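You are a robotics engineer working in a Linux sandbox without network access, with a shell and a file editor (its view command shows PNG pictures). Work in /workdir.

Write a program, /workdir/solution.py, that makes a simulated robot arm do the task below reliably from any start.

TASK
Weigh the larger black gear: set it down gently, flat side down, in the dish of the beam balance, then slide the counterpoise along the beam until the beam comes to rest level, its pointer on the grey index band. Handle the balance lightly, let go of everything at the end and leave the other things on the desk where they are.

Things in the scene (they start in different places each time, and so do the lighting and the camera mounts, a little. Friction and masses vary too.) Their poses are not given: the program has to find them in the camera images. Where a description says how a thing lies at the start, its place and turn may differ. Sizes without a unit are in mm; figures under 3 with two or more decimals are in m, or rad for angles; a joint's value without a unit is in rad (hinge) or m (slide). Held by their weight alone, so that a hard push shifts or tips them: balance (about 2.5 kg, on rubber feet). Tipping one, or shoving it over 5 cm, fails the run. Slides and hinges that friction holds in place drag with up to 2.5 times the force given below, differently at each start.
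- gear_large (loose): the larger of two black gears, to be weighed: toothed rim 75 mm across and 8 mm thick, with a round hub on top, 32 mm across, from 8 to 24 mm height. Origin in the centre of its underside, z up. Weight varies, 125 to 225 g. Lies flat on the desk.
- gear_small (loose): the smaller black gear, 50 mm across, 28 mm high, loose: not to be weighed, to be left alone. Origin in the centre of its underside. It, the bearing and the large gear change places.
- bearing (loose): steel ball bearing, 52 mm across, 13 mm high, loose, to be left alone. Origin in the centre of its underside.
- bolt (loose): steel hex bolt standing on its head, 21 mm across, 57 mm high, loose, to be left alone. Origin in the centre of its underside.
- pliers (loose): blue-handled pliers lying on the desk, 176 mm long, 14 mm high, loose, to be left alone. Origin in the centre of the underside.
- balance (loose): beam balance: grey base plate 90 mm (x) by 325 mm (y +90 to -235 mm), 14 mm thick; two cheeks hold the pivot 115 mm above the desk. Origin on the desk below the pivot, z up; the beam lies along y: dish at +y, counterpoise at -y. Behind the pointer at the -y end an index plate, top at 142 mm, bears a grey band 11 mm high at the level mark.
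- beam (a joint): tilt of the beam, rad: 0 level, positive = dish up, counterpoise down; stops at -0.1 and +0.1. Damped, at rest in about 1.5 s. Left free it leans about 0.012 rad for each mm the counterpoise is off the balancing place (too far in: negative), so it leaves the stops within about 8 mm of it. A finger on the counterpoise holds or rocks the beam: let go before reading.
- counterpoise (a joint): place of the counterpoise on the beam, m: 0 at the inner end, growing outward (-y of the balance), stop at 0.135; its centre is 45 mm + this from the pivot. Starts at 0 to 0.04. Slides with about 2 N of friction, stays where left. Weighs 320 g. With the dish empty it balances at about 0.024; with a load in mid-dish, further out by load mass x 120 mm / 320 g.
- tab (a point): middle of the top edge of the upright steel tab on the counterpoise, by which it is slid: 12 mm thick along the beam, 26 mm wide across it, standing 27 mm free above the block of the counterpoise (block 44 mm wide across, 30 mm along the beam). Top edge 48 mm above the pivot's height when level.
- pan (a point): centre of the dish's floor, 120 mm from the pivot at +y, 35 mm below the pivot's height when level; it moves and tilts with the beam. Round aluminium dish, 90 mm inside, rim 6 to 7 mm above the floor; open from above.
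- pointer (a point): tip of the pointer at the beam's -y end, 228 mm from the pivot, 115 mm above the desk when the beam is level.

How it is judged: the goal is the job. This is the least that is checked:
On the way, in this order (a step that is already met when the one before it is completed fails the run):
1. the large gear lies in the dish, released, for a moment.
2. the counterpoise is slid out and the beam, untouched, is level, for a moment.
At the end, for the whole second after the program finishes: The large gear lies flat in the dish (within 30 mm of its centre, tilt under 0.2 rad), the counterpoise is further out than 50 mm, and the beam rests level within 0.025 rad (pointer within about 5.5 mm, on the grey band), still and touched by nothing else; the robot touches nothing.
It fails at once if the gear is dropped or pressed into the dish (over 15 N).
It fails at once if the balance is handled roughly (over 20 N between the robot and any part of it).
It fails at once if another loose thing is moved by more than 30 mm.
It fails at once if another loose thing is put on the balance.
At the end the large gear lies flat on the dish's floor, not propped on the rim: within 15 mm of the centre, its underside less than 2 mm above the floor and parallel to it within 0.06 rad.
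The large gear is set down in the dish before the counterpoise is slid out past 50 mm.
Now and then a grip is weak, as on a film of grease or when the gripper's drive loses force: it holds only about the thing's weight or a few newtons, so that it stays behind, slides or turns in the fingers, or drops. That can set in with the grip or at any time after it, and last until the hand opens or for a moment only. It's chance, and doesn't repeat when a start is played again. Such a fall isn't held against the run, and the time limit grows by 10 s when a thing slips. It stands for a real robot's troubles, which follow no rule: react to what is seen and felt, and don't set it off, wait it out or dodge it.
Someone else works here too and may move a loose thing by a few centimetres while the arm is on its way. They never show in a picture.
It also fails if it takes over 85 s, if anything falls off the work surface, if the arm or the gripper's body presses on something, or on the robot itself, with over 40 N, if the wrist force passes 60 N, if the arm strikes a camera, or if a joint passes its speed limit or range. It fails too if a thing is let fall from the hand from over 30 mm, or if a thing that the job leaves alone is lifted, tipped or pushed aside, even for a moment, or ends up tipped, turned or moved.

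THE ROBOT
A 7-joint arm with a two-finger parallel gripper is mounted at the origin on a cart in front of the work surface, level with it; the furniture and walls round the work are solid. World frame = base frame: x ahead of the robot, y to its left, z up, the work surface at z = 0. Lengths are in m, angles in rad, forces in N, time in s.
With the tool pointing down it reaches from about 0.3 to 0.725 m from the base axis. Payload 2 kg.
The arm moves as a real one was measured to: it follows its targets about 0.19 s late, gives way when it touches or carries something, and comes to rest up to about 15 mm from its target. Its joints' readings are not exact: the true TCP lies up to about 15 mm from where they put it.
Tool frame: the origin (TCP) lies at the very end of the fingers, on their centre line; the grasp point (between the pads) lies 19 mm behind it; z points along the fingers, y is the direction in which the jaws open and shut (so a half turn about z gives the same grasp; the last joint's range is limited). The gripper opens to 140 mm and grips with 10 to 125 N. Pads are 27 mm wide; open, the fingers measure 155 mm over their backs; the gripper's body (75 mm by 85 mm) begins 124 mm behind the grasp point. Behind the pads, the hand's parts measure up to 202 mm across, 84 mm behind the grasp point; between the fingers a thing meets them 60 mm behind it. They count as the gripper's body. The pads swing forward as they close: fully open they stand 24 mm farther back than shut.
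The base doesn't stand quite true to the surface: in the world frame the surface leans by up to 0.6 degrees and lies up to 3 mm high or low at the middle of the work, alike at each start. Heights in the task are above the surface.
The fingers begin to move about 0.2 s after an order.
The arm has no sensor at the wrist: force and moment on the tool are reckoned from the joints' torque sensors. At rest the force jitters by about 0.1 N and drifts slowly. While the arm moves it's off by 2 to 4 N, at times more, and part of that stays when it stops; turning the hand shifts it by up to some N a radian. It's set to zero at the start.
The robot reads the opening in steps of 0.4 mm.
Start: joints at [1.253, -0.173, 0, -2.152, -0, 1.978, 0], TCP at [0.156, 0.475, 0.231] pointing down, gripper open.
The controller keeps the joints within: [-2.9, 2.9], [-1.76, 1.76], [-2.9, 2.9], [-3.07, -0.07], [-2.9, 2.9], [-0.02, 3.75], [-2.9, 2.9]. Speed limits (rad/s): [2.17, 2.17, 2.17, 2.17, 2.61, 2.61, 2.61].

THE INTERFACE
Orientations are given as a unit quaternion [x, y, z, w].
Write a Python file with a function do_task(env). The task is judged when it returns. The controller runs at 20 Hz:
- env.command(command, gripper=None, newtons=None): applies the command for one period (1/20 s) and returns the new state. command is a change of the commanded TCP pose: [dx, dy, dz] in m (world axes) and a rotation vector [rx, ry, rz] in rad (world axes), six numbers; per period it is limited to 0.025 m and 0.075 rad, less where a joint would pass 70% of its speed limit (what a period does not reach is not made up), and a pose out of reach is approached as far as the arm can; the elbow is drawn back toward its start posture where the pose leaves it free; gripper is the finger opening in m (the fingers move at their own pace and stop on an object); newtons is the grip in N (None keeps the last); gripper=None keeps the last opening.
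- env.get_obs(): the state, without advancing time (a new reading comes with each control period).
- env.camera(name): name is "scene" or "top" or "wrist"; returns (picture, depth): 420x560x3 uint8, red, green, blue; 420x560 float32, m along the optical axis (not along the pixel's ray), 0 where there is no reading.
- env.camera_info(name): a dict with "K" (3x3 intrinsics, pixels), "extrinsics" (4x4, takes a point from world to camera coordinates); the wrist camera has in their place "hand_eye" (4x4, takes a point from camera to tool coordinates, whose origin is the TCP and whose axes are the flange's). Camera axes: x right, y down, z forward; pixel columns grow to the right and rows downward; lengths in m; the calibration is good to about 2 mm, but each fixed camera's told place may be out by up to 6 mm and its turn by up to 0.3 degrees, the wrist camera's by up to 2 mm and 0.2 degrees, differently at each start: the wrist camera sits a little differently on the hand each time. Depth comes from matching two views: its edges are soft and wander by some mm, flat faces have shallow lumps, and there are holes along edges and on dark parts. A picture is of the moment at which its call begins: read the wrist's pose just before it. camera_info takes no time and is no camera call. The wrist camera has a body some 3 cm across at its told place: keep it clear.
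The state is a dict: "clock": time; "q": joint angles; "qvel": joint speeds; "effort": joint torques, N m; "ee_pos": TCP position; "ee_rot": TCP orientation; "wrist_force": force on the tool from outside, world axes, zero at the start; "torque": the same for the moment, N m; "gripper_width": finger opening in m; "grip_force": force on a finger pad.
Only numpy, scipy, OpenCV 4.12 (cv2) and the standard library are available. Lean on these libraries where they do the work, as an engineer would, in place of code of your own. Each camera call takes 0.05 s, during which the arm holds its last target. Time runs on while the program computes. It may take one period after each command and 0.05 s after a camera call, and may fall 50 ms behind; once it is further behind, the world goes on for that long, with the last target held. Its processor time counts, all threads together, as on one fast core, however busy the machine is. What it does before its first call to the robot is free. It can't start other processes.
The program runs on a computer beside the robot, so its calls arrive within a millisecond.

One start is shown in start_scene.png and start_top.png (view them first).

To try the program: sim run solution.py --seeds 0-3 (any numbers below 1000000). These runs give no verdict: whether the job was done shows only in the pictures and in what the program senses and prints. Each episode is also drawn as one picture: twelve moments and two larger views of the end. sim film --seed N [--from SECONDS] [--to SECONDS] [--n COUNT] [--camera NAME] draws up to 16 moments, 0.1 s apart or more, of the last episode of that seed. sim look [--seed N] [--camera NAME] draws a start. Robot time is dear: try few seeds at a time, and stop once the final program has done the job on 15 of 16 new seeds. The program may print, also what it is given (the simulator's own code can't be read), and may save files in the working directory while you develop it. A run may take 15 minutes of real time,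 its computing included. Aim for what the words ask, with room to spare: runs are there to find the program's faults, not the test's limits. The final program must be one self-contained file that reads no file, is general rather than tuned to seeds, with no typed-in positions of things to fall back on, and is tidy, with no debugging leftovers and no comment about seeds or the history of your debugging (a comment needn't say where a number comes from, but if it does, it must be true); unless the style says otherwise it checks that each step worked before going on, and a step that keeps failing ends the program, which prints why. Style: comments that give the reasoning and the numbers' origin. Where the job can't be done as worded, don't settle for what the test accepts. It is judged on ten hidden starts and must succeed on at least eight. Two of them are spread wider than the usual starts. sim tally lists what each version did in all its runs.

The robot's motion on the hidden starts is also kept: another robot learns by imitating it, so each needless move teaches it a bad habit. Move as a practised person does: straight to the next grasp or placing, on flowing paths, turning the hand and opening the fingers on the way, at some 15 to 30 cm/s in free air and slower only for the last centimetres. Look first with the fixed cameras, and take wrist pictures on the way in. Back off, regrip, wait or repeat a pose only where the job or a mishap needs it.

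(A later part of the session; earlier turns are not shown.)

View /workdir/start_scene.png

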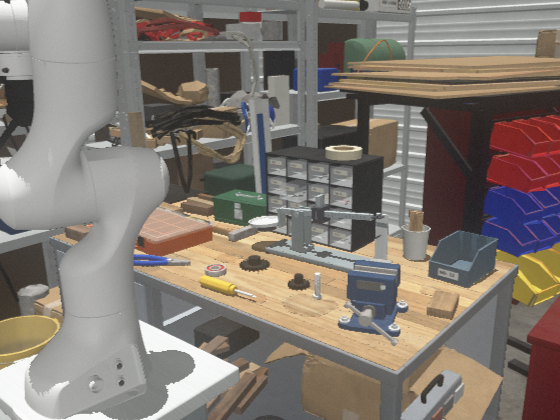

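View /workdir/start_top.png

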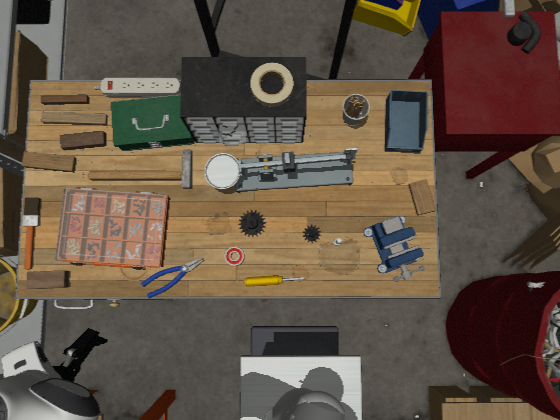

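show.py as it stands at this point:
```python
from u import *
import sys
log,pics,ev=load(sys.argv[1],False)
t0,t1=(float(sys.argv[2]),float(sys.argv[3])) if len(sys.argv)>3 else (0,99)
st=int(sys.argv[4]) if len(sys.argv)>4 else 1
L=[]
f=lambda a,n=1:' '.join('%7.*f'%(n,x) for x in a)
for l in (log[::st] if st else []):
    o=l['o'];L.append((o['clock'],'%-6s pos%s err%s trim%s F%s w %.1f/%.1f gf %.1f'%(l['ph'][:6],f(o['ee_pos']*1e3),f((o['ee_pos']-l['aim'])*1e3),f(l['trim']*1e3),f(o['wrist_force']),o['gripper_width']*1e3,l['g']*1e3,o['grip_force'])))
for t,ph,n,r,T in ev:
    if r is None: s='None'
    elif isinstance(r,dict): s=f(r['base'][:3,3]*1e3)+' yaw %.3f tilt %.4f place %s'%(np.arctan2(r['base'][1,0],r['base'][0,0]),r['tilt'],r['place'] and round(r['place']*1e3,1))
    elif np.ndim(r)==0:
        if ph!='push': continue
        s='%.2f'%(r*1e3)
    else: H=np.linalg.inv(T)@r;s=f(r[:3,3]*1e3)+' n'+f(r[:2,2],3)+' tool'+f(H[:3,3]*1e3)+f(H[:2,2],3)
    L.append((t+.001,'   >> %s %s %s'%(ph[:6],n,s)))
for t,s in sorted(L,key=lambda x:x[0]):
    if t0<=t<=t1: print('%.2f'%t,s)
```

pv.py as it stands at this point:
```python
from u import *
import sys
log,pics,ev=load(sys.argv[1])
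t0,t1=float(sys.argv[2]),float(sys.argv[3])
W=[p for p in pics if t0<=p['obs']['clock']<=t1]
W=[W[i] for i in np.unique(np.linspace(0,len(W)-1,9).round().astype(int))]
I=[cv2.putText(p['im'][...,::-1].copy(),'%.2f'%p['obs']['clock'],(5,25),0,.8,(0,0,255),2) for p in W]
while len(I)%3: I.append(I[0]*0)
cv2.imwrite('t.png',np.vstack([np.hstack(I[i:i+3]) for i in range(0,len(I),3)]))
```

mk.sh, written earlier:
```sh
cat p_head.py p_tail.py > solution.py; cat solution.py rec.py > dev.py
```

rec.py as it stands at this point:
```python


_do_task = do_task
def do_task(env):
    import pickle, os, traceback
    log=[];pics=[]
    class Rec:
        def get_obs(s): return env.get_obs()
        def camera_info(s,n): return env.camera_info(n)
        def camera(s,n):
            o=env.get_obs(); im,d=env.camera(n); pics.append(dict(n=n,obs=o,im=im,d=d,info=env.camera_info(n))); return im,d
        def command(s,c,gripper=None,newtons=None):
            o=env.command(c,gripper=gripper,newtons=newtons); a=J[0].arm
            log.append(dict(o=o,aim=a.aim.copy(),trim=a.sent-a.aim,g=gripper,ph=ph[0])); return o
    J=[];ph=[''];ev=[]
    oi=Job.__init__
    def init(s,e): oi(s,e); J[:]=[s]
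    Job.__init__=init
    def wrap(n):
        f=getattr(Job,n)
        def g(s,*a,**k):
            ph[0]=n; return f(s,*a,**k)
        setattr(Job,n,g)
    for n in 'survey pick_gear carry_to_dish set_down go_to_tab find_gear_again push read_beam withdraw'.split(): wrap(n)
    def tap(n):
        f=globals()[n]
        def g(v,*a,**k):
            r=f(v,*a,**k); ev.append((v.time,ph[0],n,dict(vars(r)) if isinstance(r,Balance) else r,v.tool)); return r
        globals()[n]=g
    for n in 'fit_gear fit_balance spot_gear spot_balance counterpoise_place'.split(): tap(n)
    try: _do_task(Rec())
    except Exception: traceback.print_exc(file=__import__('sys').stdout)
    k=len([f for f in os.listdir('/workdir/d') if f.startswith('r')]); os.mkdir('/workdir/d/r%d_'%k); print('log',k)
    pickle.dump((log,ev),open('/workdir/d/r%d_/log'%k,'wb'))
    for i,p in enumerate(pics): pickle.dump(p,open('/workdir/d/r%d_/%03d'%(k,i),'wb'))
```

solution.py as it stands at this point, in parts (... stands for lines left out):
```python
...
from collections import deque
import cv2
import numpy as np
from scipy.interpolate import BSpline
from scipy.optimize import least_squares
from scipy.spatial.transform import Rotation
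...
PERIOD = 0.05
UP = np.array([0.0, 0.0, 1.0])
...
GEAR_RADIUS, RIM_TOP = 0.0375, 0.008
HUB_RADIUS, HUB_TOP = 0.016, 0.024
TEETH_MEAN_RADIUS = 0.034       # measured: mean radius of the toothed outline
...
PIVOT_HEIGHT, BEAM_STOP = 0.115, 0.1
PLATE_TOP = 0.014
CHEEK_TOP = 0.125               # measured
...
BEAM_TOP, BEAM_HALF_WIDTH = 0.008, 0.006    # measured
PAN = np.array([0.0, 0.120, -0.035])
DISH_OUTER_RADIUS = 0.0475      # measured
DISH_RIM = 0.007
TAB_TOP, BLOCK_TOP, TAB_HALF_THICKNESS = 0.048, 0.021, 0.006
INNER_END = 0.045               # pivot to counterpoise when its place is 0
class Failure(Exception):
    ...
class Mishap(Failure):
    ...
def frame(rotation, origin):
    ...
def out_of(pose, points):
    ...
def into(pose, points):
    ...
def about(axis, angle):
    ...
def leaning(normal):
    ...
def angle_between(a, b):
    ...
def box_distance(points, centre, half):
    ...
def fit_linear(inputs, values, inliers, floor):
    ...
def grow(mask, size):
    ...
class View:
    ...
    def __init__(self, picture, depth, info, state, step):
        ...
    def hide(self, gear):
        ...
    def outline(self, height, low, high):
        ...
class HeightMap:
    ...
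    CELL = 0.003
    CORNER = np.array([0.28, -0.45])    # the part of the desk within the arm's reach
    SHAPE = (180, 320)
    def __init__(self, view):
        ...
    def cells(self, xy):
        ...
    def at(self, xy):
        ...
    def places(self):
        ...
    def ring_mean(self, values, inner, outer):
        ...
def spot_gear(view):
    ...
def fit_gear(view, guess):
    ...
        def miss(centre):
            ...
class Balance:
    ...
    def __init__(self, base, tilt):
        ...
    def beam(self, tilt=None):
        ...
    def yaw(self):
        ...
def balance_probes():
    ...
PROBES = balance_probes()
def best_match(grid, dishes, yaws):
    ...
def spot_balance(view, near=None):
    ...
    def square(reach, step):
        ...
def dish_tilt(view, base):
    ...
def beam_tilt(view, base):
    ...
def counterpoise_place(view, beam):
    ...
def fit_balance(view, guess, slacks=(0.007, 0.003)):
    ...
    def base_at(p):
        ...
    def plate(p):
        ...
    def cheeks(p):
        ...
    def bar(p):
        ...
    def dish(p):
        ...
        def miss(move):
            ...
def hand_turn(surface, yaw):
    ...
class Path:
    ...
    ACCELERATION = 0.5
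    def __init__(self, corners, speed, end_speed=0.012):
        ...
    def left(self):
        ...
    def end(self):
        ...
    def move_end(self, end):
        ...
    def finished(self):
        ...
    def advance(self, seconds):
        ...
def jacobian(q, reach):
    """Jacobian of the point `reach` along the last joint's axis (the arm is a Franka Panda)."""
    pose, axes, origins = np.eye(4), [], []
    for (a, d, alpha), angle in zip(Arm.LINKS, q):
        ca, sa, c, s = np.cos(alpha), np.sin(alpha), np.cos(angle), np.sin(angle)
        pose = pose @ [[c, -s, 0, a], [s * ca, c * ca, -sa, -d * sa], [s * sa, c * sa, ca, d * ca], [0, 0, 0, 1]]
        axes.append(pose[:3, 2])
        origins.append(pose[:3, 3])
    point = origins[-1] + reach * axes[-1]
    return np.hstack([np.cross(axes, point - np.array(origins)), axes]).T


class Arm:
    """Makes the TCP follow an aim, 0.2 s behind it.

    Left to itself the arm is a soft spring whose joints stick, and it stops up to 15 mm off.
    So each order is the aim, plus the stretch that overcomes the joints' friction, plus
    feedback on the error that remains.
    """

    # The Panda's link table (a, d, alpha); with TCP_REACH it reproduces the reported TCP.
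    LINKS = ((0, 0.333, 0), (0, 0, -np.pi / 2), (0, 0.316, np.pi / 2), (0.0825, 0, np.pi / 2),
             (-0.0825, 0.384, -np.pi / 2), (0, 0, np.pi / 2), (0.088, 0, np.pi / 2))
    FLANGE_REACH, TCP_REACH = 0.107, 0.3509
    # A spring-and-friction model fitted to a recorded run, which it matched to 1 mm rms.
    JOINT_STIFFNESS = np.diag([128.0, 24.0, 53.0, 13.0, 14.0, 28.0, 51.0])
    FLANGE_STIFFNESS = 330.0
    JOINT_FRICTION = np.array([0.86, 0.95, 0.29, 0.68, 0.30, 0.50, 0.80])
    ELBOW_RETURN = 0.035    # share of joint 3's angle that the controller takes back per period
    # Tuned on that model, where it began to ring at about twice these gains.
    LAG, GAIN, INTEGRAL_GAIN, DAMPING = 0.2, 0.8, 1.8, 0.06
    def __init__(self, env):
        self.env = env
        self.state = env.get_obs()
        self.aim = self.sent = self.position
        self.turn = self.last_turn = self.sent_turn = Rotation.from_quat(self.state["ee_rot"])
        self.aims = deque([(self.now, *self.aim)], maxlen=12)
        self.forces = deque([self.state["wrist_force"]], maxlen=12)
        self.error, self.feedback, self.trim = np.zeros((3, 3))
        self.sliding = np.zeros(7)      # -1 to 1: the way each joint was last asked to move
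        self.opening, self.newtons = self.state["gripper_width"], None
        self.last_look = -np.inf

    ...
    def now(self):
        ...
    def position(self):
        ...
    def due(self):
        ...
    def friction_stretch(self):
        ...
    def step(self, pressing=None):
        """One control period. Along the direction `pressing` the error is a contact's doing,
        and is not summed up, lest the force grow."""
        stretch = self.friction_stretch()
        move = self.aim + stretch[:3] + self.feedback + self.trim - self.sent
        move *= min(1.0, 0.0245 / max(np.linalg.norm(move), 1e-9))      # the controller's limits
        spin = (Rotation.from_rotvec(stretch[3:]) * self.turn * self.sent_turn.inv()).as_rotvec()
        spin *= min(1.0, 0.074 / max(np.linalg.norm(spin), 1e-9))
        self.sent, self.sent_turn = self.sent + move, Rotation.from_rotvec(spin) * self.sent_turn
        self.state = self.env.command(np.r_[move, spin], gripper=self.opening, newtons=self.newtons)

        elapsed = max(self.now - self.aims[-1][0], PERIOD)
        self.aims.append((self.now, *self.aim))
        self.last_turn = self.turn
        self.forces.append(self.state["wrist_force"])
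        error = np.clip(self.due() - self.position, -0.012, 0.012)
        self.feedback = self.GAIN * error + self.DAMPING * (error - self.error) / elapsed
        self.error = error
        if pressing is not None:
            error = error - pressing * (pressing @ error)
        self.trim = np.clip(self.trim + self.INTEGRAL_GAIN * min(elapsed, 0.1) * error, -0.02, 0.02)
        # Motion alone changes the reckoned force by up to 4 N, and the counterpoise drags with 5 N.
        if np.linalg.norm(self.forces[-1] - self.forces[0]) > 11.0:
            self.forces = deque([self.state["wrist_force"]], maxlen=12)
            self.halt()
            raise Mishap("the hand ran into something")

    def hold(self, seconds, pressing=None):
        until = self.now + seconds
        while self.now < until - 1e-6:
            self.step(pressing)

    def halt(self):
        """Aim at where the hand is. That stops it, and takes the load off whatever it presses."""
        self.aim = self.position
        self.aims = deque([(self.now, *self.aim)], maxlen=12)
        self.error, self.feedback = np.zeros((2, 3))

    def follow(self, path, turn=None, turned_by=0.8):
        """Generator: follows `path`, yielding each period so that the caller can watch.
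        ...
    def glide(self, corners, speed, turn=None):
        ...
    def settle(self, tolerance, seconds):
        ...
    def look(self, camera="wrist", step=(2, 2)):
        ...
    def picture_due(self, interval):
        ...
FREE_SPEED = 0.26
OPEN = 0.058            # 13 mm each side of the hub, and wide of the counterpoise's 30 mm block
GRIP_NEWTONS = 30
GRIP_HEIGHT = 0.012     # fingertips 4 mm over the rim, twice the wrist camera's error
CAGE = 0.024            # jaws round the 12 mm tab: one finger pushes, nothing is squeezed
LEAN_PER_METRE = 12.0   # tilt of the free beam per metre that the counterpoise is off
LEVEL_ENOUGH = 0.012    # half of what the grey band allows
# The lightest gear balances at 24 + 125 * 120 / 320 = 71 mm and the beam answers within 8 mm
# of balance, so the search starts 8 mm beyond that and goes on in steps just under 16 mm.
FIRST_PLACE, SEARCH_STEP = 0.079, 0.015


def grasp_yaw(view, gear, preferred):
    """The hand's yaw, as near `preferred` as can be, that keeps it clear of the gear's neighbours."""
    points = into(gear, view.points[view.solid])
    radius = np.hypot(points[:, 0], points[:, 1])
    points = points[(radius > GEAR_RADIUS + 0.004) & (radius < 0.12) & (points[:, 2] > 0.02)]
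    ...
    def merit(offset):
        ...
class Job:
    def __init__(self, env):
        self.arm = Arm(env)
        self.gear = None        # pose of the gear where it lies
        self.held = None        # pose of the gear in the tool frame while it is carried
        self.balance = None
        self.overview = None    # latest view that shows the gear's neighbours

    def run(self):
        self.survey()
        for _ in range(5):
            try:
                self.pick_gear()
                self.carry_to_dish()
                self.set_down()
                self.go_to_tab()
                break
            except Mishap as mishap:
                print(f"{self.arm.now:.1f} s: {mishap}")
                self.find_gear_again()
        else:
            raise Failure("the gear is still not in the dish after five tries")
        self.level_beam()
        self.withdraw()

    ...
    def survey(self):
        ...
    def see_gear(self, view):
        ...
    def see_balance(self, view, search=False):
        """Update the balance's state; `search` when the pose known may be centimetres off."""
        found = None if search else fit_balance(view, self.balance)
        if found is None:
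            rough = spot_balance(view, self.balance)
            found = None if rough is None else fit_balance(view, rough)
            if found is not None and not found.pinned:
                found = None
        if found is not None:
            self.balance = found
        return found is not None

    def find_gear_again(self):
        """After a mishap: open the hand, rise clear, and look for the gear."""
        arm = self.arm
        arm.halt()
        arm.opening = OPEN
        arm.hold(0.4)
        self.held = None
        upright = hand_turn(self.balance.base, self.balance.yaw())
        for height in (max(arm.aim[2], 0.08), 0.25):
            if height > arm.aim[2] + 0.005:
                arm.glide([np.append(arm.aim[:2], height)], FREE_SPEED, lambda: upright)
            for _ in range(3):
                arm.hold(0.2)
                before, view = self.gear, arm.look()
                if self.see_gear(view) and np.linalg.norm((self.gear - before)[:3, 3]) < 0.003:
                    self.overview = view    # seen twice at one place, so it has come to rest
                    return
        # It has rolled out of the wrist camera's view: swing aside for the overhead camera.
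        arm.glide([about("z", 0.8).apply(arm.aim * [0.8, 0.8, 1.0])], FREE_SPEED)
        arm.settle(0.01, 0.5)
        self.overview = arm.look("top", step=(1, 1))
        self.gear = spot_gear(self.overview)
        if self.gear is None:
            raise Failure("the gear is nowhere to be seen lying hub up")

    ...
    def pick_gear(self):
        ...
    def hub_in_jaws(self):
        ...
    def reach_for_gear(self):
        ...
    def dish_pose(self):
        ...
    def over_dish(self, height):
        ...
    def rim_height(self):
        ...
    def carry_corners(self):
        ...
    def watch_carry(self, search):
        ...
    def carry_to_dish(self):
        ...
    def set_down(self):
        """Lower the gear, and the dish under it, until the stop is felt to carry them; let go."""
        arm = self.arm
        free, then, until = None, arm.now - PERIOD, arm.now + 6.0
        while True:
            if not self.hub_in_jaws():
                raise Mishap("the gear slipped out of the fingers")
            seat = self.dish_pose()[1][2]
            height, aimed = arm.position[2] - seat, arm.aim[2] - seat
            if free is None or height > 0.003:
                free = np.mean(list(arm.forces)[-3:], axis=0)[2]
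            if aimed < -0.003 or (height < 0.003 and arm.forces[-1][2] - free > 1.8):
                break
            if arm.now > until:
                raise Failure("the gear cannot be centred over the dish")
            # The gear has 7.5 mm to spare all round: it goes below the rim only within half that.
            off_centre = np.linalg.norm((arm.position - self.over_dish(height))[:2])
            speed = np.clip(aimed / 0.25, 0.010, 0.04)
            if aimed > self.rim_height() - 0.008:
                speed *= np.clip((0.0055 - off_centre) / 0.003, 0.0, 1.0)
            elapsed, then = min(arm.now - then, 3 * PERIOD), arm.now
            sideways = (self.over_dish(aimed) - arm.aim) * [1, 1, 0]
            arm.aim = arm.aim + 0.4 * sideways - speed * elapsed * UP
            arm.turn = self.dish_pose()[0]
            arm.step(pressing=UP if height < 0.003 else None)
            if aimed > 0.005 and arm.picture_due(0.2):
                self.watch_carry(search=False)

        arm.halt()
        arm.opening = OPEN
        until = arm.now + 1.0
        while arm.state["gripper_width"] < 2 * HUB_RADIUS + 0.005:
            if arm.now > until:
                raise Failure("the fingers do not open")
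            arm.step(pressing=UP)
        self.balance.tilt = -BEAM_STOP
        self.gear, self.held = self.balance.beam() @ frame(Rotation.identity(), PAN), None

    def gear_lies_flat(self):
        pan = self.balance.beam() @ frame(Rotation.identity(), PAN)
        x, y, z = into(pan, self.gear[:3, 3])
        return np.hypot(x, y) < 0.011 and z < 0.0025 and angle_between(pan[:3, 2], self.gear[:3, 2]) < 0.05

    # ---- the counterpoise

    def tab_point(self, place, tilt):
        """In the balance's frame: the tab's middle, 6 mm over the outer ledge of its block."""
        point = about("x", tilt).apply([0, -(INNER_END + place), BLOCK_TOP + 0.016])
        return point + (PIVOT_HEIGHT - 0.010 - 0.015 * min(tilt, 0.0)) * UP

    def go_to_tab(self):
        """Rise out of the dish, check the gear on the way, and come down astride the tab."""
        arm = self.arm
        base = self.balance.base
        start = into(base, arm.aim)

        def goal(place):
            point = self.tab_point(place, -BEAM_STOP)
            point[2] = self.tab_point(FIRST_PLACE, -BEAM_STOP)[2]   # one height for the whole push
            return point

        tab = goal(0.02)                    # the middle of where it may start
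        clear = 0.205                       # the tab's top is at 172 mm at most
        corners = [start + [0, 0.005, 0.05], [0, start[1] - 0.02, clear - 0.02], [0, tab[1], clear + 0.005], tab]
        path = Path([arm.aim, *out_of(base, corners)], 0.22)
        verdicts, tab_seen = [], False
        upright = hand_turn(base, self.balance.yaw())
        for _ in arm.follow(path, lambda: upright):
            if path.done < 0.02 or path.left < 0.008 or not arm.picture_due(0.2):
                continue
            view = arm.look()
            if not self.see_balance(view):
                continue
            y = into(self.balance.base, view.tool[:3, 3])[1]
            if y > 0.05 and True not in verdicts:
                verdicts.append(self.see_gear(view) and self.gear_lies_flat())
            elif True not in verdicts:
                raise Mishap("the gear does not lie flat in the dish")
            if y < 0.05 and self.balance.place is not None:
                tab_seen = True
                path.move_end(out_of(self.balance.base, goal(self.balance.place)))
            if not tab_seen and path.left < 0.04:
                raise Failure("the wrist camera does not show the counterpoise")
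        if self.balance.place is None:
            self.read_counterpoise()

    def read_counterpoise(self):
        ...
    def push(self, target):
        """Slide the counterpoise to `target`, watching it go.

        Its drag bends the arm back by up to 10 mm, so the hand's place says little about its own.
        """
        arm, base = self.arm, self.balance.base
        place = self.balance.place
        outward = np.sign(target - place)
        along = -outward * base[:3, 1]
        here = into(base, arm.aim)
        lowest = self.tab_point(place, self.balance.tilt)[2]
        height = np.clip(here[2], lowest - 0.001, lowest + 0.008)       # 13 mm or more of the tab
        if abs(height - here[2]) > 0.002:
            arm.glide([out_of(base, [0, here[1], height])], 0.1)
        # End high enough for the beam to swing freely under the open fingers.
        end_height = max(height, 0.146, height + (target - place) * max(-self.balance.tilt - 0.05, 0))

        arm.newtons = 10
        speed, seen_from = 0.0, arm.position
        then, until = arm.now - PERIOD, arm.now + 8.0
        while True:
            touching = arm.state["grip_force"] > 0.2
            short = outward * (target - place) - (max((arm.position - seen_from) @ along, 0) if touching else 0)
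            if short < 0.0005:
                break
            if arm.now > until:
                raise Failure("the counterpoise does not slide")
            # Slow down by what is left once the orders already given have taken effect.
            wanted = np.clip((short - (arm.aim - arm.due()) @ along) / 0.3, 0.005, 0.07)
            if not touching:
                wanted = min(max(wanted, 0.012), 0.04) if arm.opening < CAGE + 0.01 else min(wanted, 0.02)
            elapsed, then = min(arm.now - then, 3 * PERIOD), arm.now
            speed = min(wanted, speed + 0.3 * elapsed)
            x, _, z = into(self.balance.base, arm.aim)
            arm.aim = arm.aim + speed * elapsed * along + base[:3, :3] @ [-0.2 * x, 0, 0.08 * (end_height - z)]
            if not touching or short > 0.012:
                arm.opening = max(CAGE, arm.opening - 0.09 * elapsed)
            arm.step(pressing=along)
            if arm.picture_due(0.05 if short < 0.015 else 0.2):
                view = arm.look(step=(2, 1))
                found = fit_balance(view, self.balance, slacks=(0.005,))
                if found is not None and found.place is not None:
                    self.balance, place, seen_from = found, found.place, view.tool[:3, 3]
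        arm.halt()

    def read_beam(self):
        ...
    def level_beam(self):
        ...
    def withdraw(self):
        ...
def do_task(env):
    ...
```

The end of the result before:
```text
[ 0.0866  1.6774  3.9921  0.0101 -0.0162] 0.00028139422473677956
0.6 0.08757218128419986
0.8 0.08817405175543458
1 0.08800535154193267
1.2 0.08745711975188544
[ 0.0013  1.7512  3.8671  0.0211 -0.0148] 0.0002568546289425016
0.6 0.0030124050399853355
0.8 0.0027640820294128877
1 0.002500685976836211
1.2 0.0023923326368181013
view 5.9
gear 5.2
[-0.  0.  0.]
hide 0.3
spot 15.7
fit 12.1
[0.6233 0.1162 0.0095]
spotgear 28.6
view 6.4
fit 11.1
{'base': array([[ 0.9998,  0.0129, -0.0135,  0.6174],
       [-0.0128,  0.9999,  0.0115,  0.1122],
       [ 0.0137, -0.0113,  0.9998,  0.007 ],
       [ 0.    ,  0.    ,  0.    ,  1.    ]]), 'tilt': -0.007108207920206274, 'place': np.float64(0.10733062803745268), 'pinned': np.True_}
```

```bash
cd /workdir; python3 - <<'E'
s=open('p_tail.py').read()
s=s.replace("0.2, 0.8, 1.8, 0.06","0.2, 0.6, 1.8, 0.03")
s=s.replace('''    def hold(self, seconds, pressing=None):
        until = self.now + seconds
        while self.now < until - 1e-6:
            self.step(pressing)
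''','''    def hold(self, seconds):
        """Keep the last order as it is, so that the hand stands quite still."""
        for _ in range(round(seconds / PERIOD)):
            self.state = self.env.command(np.zeros(6), gripper=self.opening, newtons=self.newtons)
        self.halt()
''')
s=s.replace('''        self.error, self.feedback = np.zeros((2, 3))

''','''        self.error, self.feedback = np.zeros((2, 3))
        self.forces = deque([self.state["wrist_force"]], maxlen=12)

''').replace('''            self.forces = deque([self.state["wrist_force"]], maxlen=12)
            self.halt()
''','''            self.halt()
''')
s=s.replace('''        arm.opening = OPEN
        arm.hold(0.4)
''','''        arm.opening = OPEN
        arm.step()
        arm.hold(0.35)
''')
s=s.replace('''        self.balance = None
''','''        self.gear_missed = 0    # pictures in a row that did not show it there
        self.jaw_offset = 0.0   # where along tool y the wrist camera sees the middle of the jaws
        self.balance = None
''')
s=s.replace('''        self.balance.tilt = -BEAM_STOP
        self.gear, self.held''','''        self.balance.tilt, self.jaw_offset = -BEAM_STOP, self.held[1, 3]
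        self.gear, self.held''')
a=s.index('    def tab_point');b=s.index('    def go_to_tab')
s=s[:a]+'''    def astride(self, place, tilt):
        """In the balance's frame: the TCP's place with the jaws centred on the tab and the
        fingertips 6 mm over the higher ledge of its block."""
        beam = about("x", tilt)
        tab = beam.apply([0, -(INNER_END + place), TAB_TOP - 0.008])
        ledge = beam.apply([0, -(INNER_END + place), BLOCK_TOP])[2] + 0.015 * abs(tilt)
        return np.array([0, tab[1] + self.jaw_offset, PIVOT_HEIGHT + ledge + 0.006])    # tool y is -y

'''+s[b:]
s=s.replace("self.tab_point(","self.astride(")
s=s.replace("found = None if search else fit_balance(view, self.balance)","found = None if search else fit_balance(view, self.balance, slacks=(0.005,))")
a=s.index('    def push(');b=s.index('def do_task')
s=s[:a]+'''    def straddle_tab(self):
        """Have the open jaws on both sides of the tab and 13 mm or more down it; mostly they are."""
        arm, base = self.arm, self.balance.base
        here, goal = into(base, arm.aim), self.astride(self.balance.place, self.balance.tilt)
        height = np.clip(here[2], goal[2], goal[2] + 0.007)
        if abs(here[1] - goal[1]) > OPEN / 2 - TAB_HALF_THICKNESS - 0.004:
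            over = max(here[2], goal[2] + 0.045)
            arm.glide(out_of(base, [[0, here[1], over], [0, goal[1], over], goal]), 0.15)
        elif abs(height - here[2]) > 0.003:
            arm.glide([out_of(base, [0, here[1], height])], 0.1)

    def push(self, target):
        """Slide the counterpoise to `target`, watching it go.

        Its drag bends the arm back by up to 10 mm, so the hand's own place cannot be gone by.
        """
        arm = self.arm
        outward = np.sign(target - self.balance.place)
        along = -outward * self.balance.base[:3, 1]

        def lead(hand):
            """How far the tab is ahead of the middle of the jaws, in the direction of the push."""
            tab = self.astride(self.balance.place, self.balance.tilt)
            return outward * (into(self.balance.base, hand)[1] - tab[1])

        # The jaws close in to 2 mm short of the tab, so that the arm alone does the pushing.
        cage = min(max(CAGE, 2 * (abs(lead(arm.position)) + TAB_HALF_THICKNESS + 0.002)), OPEN)
        arm.newtons = 10
        speed, seen_from = 0.0, arm.position
        then, until = arm.now - PERIOD, arm.now + 6.0
        while arm.now < until:
            gap = lead(seen_from) + cage / 2 - TAB_HALF_THICKNESS       # pushing finger to tab
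            touching = arm.state["grip_force"] > 0.3
            since = (arm.position - seen_from) @ along
            short = outward * (target - self.balance.place) - (max(since, 0) if touching else 0)
            if short < 0.0005 or gap < -0.006 or arm.now > arm.last_seen + 0.7:
                break       # there; or the tab has dipped under the finger, or is out of sight
            # Slow down by what is left once the orders already given have taken effect.
            left = short + (0 if touching else max(gap - since, 0)) - (arm.aim - arm.due()) @ along
            elapsed, then = min(arm.now - then, 3 * PERIOD), arm.now
            speed = min(np.clip(left / 0.3, 0.005, 0.08 if touching else 0.04), speed + 0.3 * elapsed)
            # Stay over the beam, and high enough for it to swing freely afterwards.
            x, _, z = into(self.balance.base, arm.aim)
            correction = self.balance.base[:3, :3] @ [-0.2 * x, 0, 0.1 * max(SWING_HEIGHT - z, 0) * touching]
            arm.aim = arm.aim + speed * elapsed * along + correction
            arm.opening = max(cage, arm.opening - 0.15 * elapsed)
            arm.step(pressing=along)
            if arm.picture_due(0.05 if short < 0.012 else 0.15):
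                view = arm.look(step=(2, 1))
                found = fit_balance(view, self.balance, slacks=(0.005,))
                if found is not None and found.place is not None:
                    self.balance, seen_from, arm.last_seen = found, view.tool[:3, 3], arm.now
        arm.halt()

    def read_beam(self):
        """Let go of the tab and return the tilt at which the free beam comes to rest."""
        arm = self.arm
        arm.opening = OPEN
        arm.step()
        arm.hold(0.25)
        readings, begun = [], arm.now
        while arm.now < begun + 5.0:
            view = arm.look(step=(2, 1))
            arm.hold(PERIOD)
            if not self.see_balance(view) or self.balance.place is None:
                continue
            readings.append((view.time - begun, self.balance.tilt, self.balance.place))
            times, tilts, places = np.array(readings).T
            self.balance.place = np.median(places)
            on_stop = np.abs(tilts) > BEAM_STOP - 0.004
            if len(times) >= 4 and on_stop[-4:].all():
                return np.sign(tilts[-1]) * BEAM_STOP
            # The swing since it last touched a stop is a damped wave about the resting tilt.
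            free = times > (times[on_stop].max() if on_stop.any() else -1.0)
            if free.sum() >= 5 and np.ptp(times[free]) > 0.65:
                wave = np.exp(complex(-SWING_DECAY, SWING_RATE) * (times[free] - times[-1]))
                design = np.column_stack([np.ones(free.sum()), wave.real, wave.imag])
                rest, *swing = np.linalg.lstsq(design, tilts[free], rcond=None)[0]
                if np.hypot(*swing) < 0.015:
                    return float(np.clip(rest, -BEAM_STOP, BEAM_STOP))
        raise Failure("the beam does not come to rest")

    def level_beam(self):
        target = FIRST_PLACE
        for _ in range(10):
            self.straddle_tab()
            self.arm.last_seen = self.arm.now
            self.push(target)
            tilt = self.read_beam()
            place = self.balance.place
            print(f"{self.arm.now:.1f} s: counterpoise at {place * 1000:.1f} mm (aimed {target * 1000:.1f}), beam at {tilt:+.3f} rad")
            if abs(tilt) < LEVEL_ENOUGH:
                tilt = self.withdraw()
                if abs(tilt) < 1.5 * LEVEL_ENOUGH:
                    print(f"Done at {self.arm.now:.1f} s: the beam rests at {tilt:+.3f} rad")
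                    return
            if tilt > -BEAM_STOP:
                target = place - tilt / LEAN_PER_METRE - (0.004 if tilt == BEAM_STOP else 0)
            else:
                target = max(FIRST_PLACE, place + 0.009, min(place + SEARCH_STEP, LAST_PLACE))
            if not 0.05 < target < 0.135:
                raise Failure("the beam does not balance anywhere that the gear's weight allows")
        raise Failure("the beam is still not level after ten pushes")

    def withdraw(self):
        """Lift the hand off the balance and return the beam's tilt as seen from there."""
        self.arm.glide([self.arm.aim + 0.05 * UP], 0.2)
        self.arm.settle(0.005, 0.3)
        self.read_counterpoise()
        return self.balance.tilt


'''+s[b:]
s=s.replace("        self.level_beam()\n        self.withdraw()\n","        self.level_beam()\n")
s=s.replace("            self.arm.last_seen = self.arm.now\n","").replace("arm.last_seen","seen_at").replace("speed, seen_from = 0.0, arm.position","speed, seen_from, seen_at = 0.0, arm.position, arm.now")
s=s.replace('''FIRST_PLACE, SEARCH_STEP = 0.079, 0.015
''','''# The heaviest balances at 108 mm, so the last step can be shorter.
FIRST_PLACE, SEARCH_STEP, LAST_PLACE = 0.079, 0.015, 0.106
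SWING_DECAY, SWING_RATE = 1.7, 3.9      # measured on the free beam, 1/s and rad/s
SWING_HEIGHT = 0.146    # the beam's top reaches 143 mm (measured) where the fingers may stand
''')
open('p_tail.py','w').write(s)
s=open('rec.py').read().replace("g=gripper,ph","g=gripper,c=np.array(c),ph")
open('rec.py','w').write(s)
E
sh mk.sh; sim run dev.py --seeds 2-3
```

```text
seed 2: ran (9.73 s, 0.18 s of it while the program computed)
  peaks (forces smoothed over 0.04 s; joint_speed as a share of its limit): {'wrist_N': 4.31, 'joint_speed': 0.41}; upsets: ['gear_large was moved 19 mm at 1.9 s']
  printed:
    3.8 s: the hand ran into something
    Stopped: the wrist camera does not show the balance
    log 3
seed 3: ran (18.74 s, 0.29 s of it while the program computed)
  peaks (forces smoothed over 0.04 s; joint_speed as a share of its limit): {'wrist_N': 5.26, 'joint_speed': 0.29}; upsets: ['gear_large was moved 25 mm at 1.3 s']
  printed:
    12.7 s: counterpoise at 79.4 mm (aimed 79.0), beam at -0.036 rad
    16.4 s: counterpoise at 82.6 mm (aimed 82.4), beam at -0.006 rad
    Done at 17.3 s: the beam rests at -0.006 rad
    log 4
seed 2 drawn, picture: /workdir/pics/film_7_2.png
seed 3 drawn, picture: /workdir/pics/film_7_3.png
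2 run
```

```bash
cd /workdir; python3 show.py 3 1.5 10 2| grep -v "counterpoise_pl" | cut -c1-140; python3 pv.py 3 5 10
```

View /workdir/t.png

```text
1.52 pick_g pos  334.3   289.4   191.8 err  -35.3    34.0    11.3 trim   -2.2     1.5    -2.5 F   -0.4    -0.9     0.2 w 58.1/58.0 gf 0.0
1.62 pick_g pos  350.7   270.8   187.8 err  -36.5    33.5    13.1 trim    0.2     2.8    -6.0 F   -1.3    -0.8    -0.3 w 58.1/58.0 gf 0.0
1.72 pick_g pos  367.9   253.0   181.9 err  -36.9    33.8    13.6 trim    0.7     2.8    -6.5 F   -2.0    -0.5    -0.2 w 58.1/58.0 gf 0.0
1.82 pick_g pos  384.9   235.5   173.1 err  -37.4    34.2    11.9 trim    1.7     2.5    -4.2 F   -1.4    -1.1    -1.6 w 58.1/58.0 gf 0.0
1.82    >> pick_g fit_gear None
1.82    >> pick_g spot_gear   478.0   147.0     7.4 n -0.012  -0.002 tool   75.6   104.5   165.3 -0.009  -0.007
1.82    >> pick_g fit_gear None
1.97 pick_g pos  408.2   208.9   160.8 err  -38.9    33.3    12.2 trim    7.1     4.0     1.3 F   -1.4    -0.6    -0.2 w 58.1/58.0 gf 0.0
2.07 pick_g pos  425.1   193.4   156.0 err  -34.6    30.8    16.2 trim    9.6     3.3     0.3 F   -1.9    -1.6    -0.7 w 58.1/58.0 gf 0.0
2.07    >> pick_g fit_gear None
2.07    >> pick_g spot_gear None
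2.22 pick_g pos  453.4   168.3   148.3 err  -17.1    16.8    21.8 trim    2.6     7.9    -4.7 F   -1.4    -1.5     1.4 w 58.1/58.0 gf 0.0
2.32 pick_g pos  465.1   157.6   138.8 err   -6.9     7.8    20.2 trim   -2.8    10.1    -7.4 F   -1.0    -1.7     2.1 w 58.1/58.0 gf 0.0
2.32    >> pick_g fit_gear   472.1   149.4     6.5 n -0.049   0.013 tool    5.7     7.8   132.4 -0.041  -0.009
2.47 pick_g pos  470.2   152.1   120.3 err   -1.5     2.5    20.5 trim   -0.6     3.7    -3.0 F   -0.4    -2.6    -1.0 w 58.1/58.0 gf 0.0
2.57 pick_g pos  473.8   153.2   109.5 err    2.2     3.7    28.3 trim   -4.5     6.9    -2.9 F   -1.1    -0.9    -0.4 w 58.1/58.0 gf 0.0
2.57    >> pick_g fit_gear   472.1   150.3     5.8 n -0.073   0.022 tool   -4.1     2.4   103.6 -0.051  -0.018
2.72 pick_g pos  470.2   155.4    90.0 err   -1.2     5.3    38.4 trim   -1.3    -0.4    -3.4 F   -1.2    -2.1     2.3 w 58.1/58.0 gf 0.0
2.82 pick_g pos  471.5   154.8    73.5 err    0.2     4.5    35.2 trim   -3.2     2.9    -6.6 F   -1.3    -1.4     1.3 w 58.1/58.0 gf 0.0
2.82    >> pick_g fit_gear   472.8   151.0     6.7 n -0.024   0.000 tool   -2.5     3.2    66.8  0.031   0.007
2.97 pick_g pos  467.6   151.0    44.6 err   -4.5     0.3    17.4 trim    2.2     3.6    -2.9 F   -1.8    -1.0    -1.6 w 58.1/58.0 gf 0.0
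3.07 pick_g pos  463.6   150.2    31.6 err   -8.7    -0.7     8.6 trim   10.3     5.4    -0.6 F   -2.4    -2.3    -1.1 w 58.1/58.0 gf 0.0
3.17 pick_g pos  469.7   150.2    26.3 err   -2.7    -0.8     5.8 trim    6.8     5.4    -1.4 F   -1.0    -1.6    -0.4 w 58.1/58.0 gf 0.0
3.27 pick_g pos  476.1   150.5    24.0 err    3.6    -0.5     5.1 trim    1.5     5.2    -3.2 F   -0.1    -2.2     0.9 w 58.1/58.0 gf 0.0
3.37 pick_g pos  475.7   150.9    21.0 err    3.2    -0.1     2.4 trim    1.1     4.6    -3.1 F   -0.3    -1.8     0.4 w 58.1/58.0 gf 0.0
3.47 pick_g pos  474.0   152.0    19.1 err    1.6     1.1     0.4 trim    2.8     3.3    -2.4 F    0.0    -2.0     0.4 w 58.1/0.0 gf 0.0
3.57 pick_g pos  473.5   152.9    18.6 err    1.0     1.9    -0.0 trim    3.0     1.7    -2.3 F    0.0    -2.1     1.0 w 58.1/0.0 gf 0.0
3.67 pick_g pos  473.6   152.4    18.6 err    1.1     1.4    -0.1 trim    2.8     1.0    -2.2 F   -1.6    -4.8     3.1 w 48.2/0.0 gf 1.3
3.77 pick_g pos  474.4   149.9    18.5 err    1.9    -1.1    -0.1 trim    2.2     2.0    -2.0 F   -4.6     1.7    10.5 w 23.9/0.0 gf 28.3
3.87 find_g pos  474.6   150.2    18.7 err    0.2     0.3     0.1 trim    3.2     1.1    -2.1 F   -0.6    -3.4     3.4 w 23.6/58.0 gf 26.3
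3.97 find_g pos  474.6   150.2    18.7 err    0.3     0.3     0.1 trim    3.2     1.1    -2.1 F   -2.1    -2.9     4.8 w 23.6/58.0 gf 26.8
4.07 find_g pos  474.4   150.7    18.5 err   -0.0     0.8    -0.1 trim    3.2     1.1    -2.1 F   -0.3    -2.1     1.4 w 46.1/58.0 gf 0.0
4.17 find_g pos  474.0   151.5    18.4 err   -0.3     1.6    -0.1 trim    3.2     1.1    -2.1 F   -0.7    -2.3     1.3 w 58.1/58.0 gf 0.0
4.27 find_g pos  473.8   152.1    18.3 err   -0.2     0.6    -2.8 trim   -1.3    -1.3     1.7 F   -0.3    -2.2     1.7 w 58.1/58.0 gf 0.0
4.37 find_g pos  473.7   152.5    18.3 err   -0.3     1.0   -10.5 trim   -3.8    -2.0     4.9 F   -0.0    -2.3     1.3 w 58.1/58.0 gf 0.0
4.47 find_g pos  474.2   152.9    20.5 err    0.1     1.4   -21.1 trim   -4.2    -2.5     5.9 F    0.1    -1.2     0.6 w 58.1/58.0 gf 0.0
4.57 find_g pos  473.5   152.8    27.4 err   -0.5     1.3   -28.8 trim   -3.9    -2.8     6.9 F   -0.4    -0.6     0.5 w 58.1/58.0 gf 0.0
4.67 find_g pos  473.4   152.6    40.3 err   -0.7     1.1   -25.8 trim   -3.2    -3.0     7.2 F   -1.0    -1.3    -0.5 w 58.1/58.0 gf 0.0
4.77 find_g pos  475.3   152.9    56.0 err    1.2     1.4   -16.2 trim   -4.4    -3.7     5.5 F   -0.1    -1.1    -0.7 w 58.1/58.0 gf 0.0
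4.87 find_g pos  477.1   153.0    68.8 err    3.1     1.5    -7.3 trim   -6.4    -4.4     3.3 F    0.2    -1.3     0.5 w 58.1/58.0 gf 0.0
4.97 find_g pos  476.9   152.6    75.9 err    2.9     1.1    -2.7 trim   -6.9    -4.6     2.0 F   -0.6    -1.7     0.3 w 58.1/58.0 gf 0.0
5.07 find_g pos  476.3   152.4    78.7 err    2.3     0.9    -1.3 trim   -6.7    -4.7     2.3 F   -0.9    -1.3    -0.5 w 58.1/58.0 gf 0.0
5.17 find_g pos  475.9   152.4    79.2 err    1.9     0.9    -0.8 trim   -6.7    -4.7     2.3 F   -0.4    -1.3    -0.7 w 58.1/58.0 gf 0.0
5.27 find_g pos  475.6   152.4    79.1 err    1.6     0.9    -0.9 trim   -6.7    -4.7     2.3 F   -0.4    -1.4    -0.7 w 58.1/58.0 gf 0.0
5.27    >> find_g fit_gear   475.6   153.0     6.2 n -0.053   0.004 tool    0.4    -0.1    72.9 -0.057  -0.012
5.42 find_g pos  475.5   152.3    79.1 err   -0.1    -0.0    -0.0 trim   -8.3    -5.5     3.2 F   -0.8    -1.1    -0.3 w 58.1/58.0 gf 0.0
5.52 find_g pos  475.5   152.3    79.1 err   -0.1    -0.1    -0.0 trim   -8.3    -5.5     3.2 F   -0.7    -1.1    -0.2 w 58.1/58.0 gf 0.0
5.52    >> find_g fit_gear   478.3   153.5     6.2 n -0.055   0.007 tool    3.2    -0.7    72.9 -0.060  -0.014
5.67 pick_g pos  475.5   152.3    79.1 err   -0.1    -0.1     2.7 trim   -1.3    -3.0     1.0 F   -0.7    -1.4    -0.4 w 58.1/58.0 gf 0.0
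5.77 pick_g pos  475.4   152.4    79.0 err   -0.3    -0.3    10.5 trim   -1.5    -3.6    -4.6 F   -0.7    -1.4     0.1 w 58.1/58.0 gf 0.0
5.77    >> pick_g fit_gear   494.0   149.9     6.8 n -0.027   0.002 tool   18.8     3.4    72.1 -0.032  -0.009
5.92 pick_g pos  474.8   152.1    74.7 err  -10.8     1.4    13.3 trim    4.1     0.5    -4.6 F   -2.6    -0.6     0.6 w 58.1/58.0 gf 0.0
6.02 pick_g pos  477.7   151.8    69.4 err  -11.1     1.4    19.0 trim    1.6    -2.0    -6.3 F   -1.9    -0.5     0.9 w 58.1/58.0 gf 0.0
6.02    >> pick_g fit_gear   497.1   148.7     6.8 n -0.012   0.001 tool   19.4     3.8    62.5 -0.014  -0.005
6.17 pick_g pos  484.7   150.4    56.1 err   -8.6     0.8    17.3 trim    4.4     4.0    -4.2 F   -1.1    -0.9     0.5 w 58.1/58.0 gf 0.0
6.27 pick_g pos  487.1   148.8    46.5 err   -7.7    -0.4    14.6 trim    6.4     5.1    -3.5 F   -0.5    -2.1    -0.3 w 58.1/58.0 gf 0.0
6.27    >> pick_g fit_gear   496.9   148.9     6.6 n -0.010   0.002 tool    9.6     0.1    39.9 -0.005  -0.002
6.42 pick_g pos  492.7   148.0    35.0 err   -3.3    -1.0    10.9 trim    5.5     5.5    -3.5 F   -0.7    -1.5    -0.4 w 58.1/58.0 gf 0.0
6.52 pick_g pos  495.4   148.4    29.0 err   -1.0    -0.6     7.9 trim    4.7     5.3    -4.0 F   -2.3    -2.2    -0.3 w 58.1/58.0 gf 0.0
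6.62 pick_g pos  496.4   148.9    23.6 err   -0.3    -0.1     4.4 trim    4.5     5.0    -3.4 F   -2.2    -1.4    -0.4 w 58.1/58.0 gf 0.0
6.72 pick_g pos  496.2   149.0    19.6 err   -0.5     0.1     1.0 trim    5.0     4.6    -2.7 F   -1.3    -1.3    -0.8 w 58.1/0.0 gf 0.0
6.82 pick_g pos  496.1   148.9    17.8 err   -0.6    -0.0    -0.8 trim    5.4     4.3    -2.3 F   -0.9    -1.3    -0.3 w 58.1/0.0 gf 0.0
6.92 pick_g pos  496.7   148.9    18.0 err   -0.0    -0.0    -0.7 trim    5.4     4.0    -2.7 F   -1.0    -1.3    -0.2 w 48.2/0.0 gf 0.0
7.02 pick_g pos  497.8   149.5    18.7 err    1.1     0.6     0.1 trim    4.7     3.5    -3.1 F    0.5    -0.9    -0.5 w 28.5/0.0 gf 29.3
7.07    >> carry_ fit_gear   497.6   149.3     6.3 n -0.009   0.003 tool   -0.4     0.5    12.4 -0.010  -0.000
7.17 carry_ pos  497.9   149.8    18.6 err    1.2     0.8    -6.0 trim   -5.0    -0.7     3.8 F   -2.4    -1.9     1.5 w 28.5/0.0 gf 29.7
7.27 carry_ pos  498.0   149.8    18.9 err    1.3     0.8   -16.0 trim   -4.6    -3.4     4.7 F   -1.7    -1.5    -2.5 w 28.5/0.0 gf 29.3
7.32    >> carry_ fit_gear   497.4   149.2     7.2 n -0.015  -0.005 tool   -0.4     0.4    12.4 -0.016   0.006
7.42 carry_ pos  496.3   149.1    24.3 err   -0.5     0.2   -35.3 trim   -4.7    -3.1     7.1 F   -1.2    -0.8    -3.5 w 28.5/0.0 gf 29.3
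7.52 carry_ pos  495.0   148.4    34.7 err   -1.7    -0.5   -45.1 trim   -3.4    -2.2    11.6 F   -2.0    -1.8    -5.5 w 28.5/0.0 gf 29.3
7.57    >> carry_ fit_gear   494.1   147.5    31.2 n  0.002   0.010 tool   -0.1     0.4    12.4 -0.014   0.003
7.67 carry_ pos  495.7   148.9    66.9 err   -1.5    -0.0   -34.4 trim   -2.2    -1.6    12.2 F   -1.2    -1.4    -3.4 w 28.5/0.0 gf 29.3
7.77 carry_ pos  498.5   150.7    89.8 err   -3.1     1.5   -21.1 trim   -4.8    -4.1     5.5 F   -1.7    -0.8    -1.7 w 28.5/0.0 gf 29.3
7.82    >> carry_ fit_gear   499.2   150.2    87.0 n -0.003   0.029 tool    0.0     0.4    12.3 -0.016   0.003
7.82    >> carry_ spot_balance None
7.92 carry_ pos  500.9   150.4   111.5 err  -16.7    -0.0    -9.8 trim   -1.8    -4.3    -2.6 F   -1.5    -1.6    -1.3 w 28.5/0.0 gf 29.3
8.02 carry_ pos  503.9   149.0   116.4 err  -32.0    -2.9    -8.7 trim    1.1    -3.7    -0.9 F   -2.4    -2.6    -2.4 w 28.5/0.0 gf 29.3
8.07    >> carry_ fit_gear   507.2   147.4   106.3 n -0.000   0.056 tool    0.0     0.2    12.4 -0.014   0.001
8.07    >> carry_ spot_balance   639.2    20.0     9.2 yaw 0.018 tilt -0.0584 place None
8.07    >> carry_ fit_balance   642.1    36.1     9.2 yaw 0.023 tilt -0.0584 place None
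8.17 carry_ pos  520.6   149.2   124.3 err  -48.1    -5.3    -1.5 trim    5.2    -2.8     0.6 F   -2.3    -2.1    -2.0 w 28.5/0.0 gf 29.3
8.27 carry_ pos  539.3   152.0   128.9 err  -51.1    -4.0     4.8 trim    7.4    -3.2    -2.1 F   -4.0    -1.6    -2.0 w 28.5/0.0 gf 29.3
8.32    >> carry_ fit_gear   550.0   152.5   117.9 n  0.000   0.078 tool   -0.0    -0.1    12.4 -0.014   0.005
8.32    >> carry_ spot_balance   639.2    36.0     8.8 yaw 0.018 tilt -0.0584 place None
8.32    >> carry_ fit_balance   642.0    36.0     8.8 yaw 0.019 tilt -0.0513 place None
```

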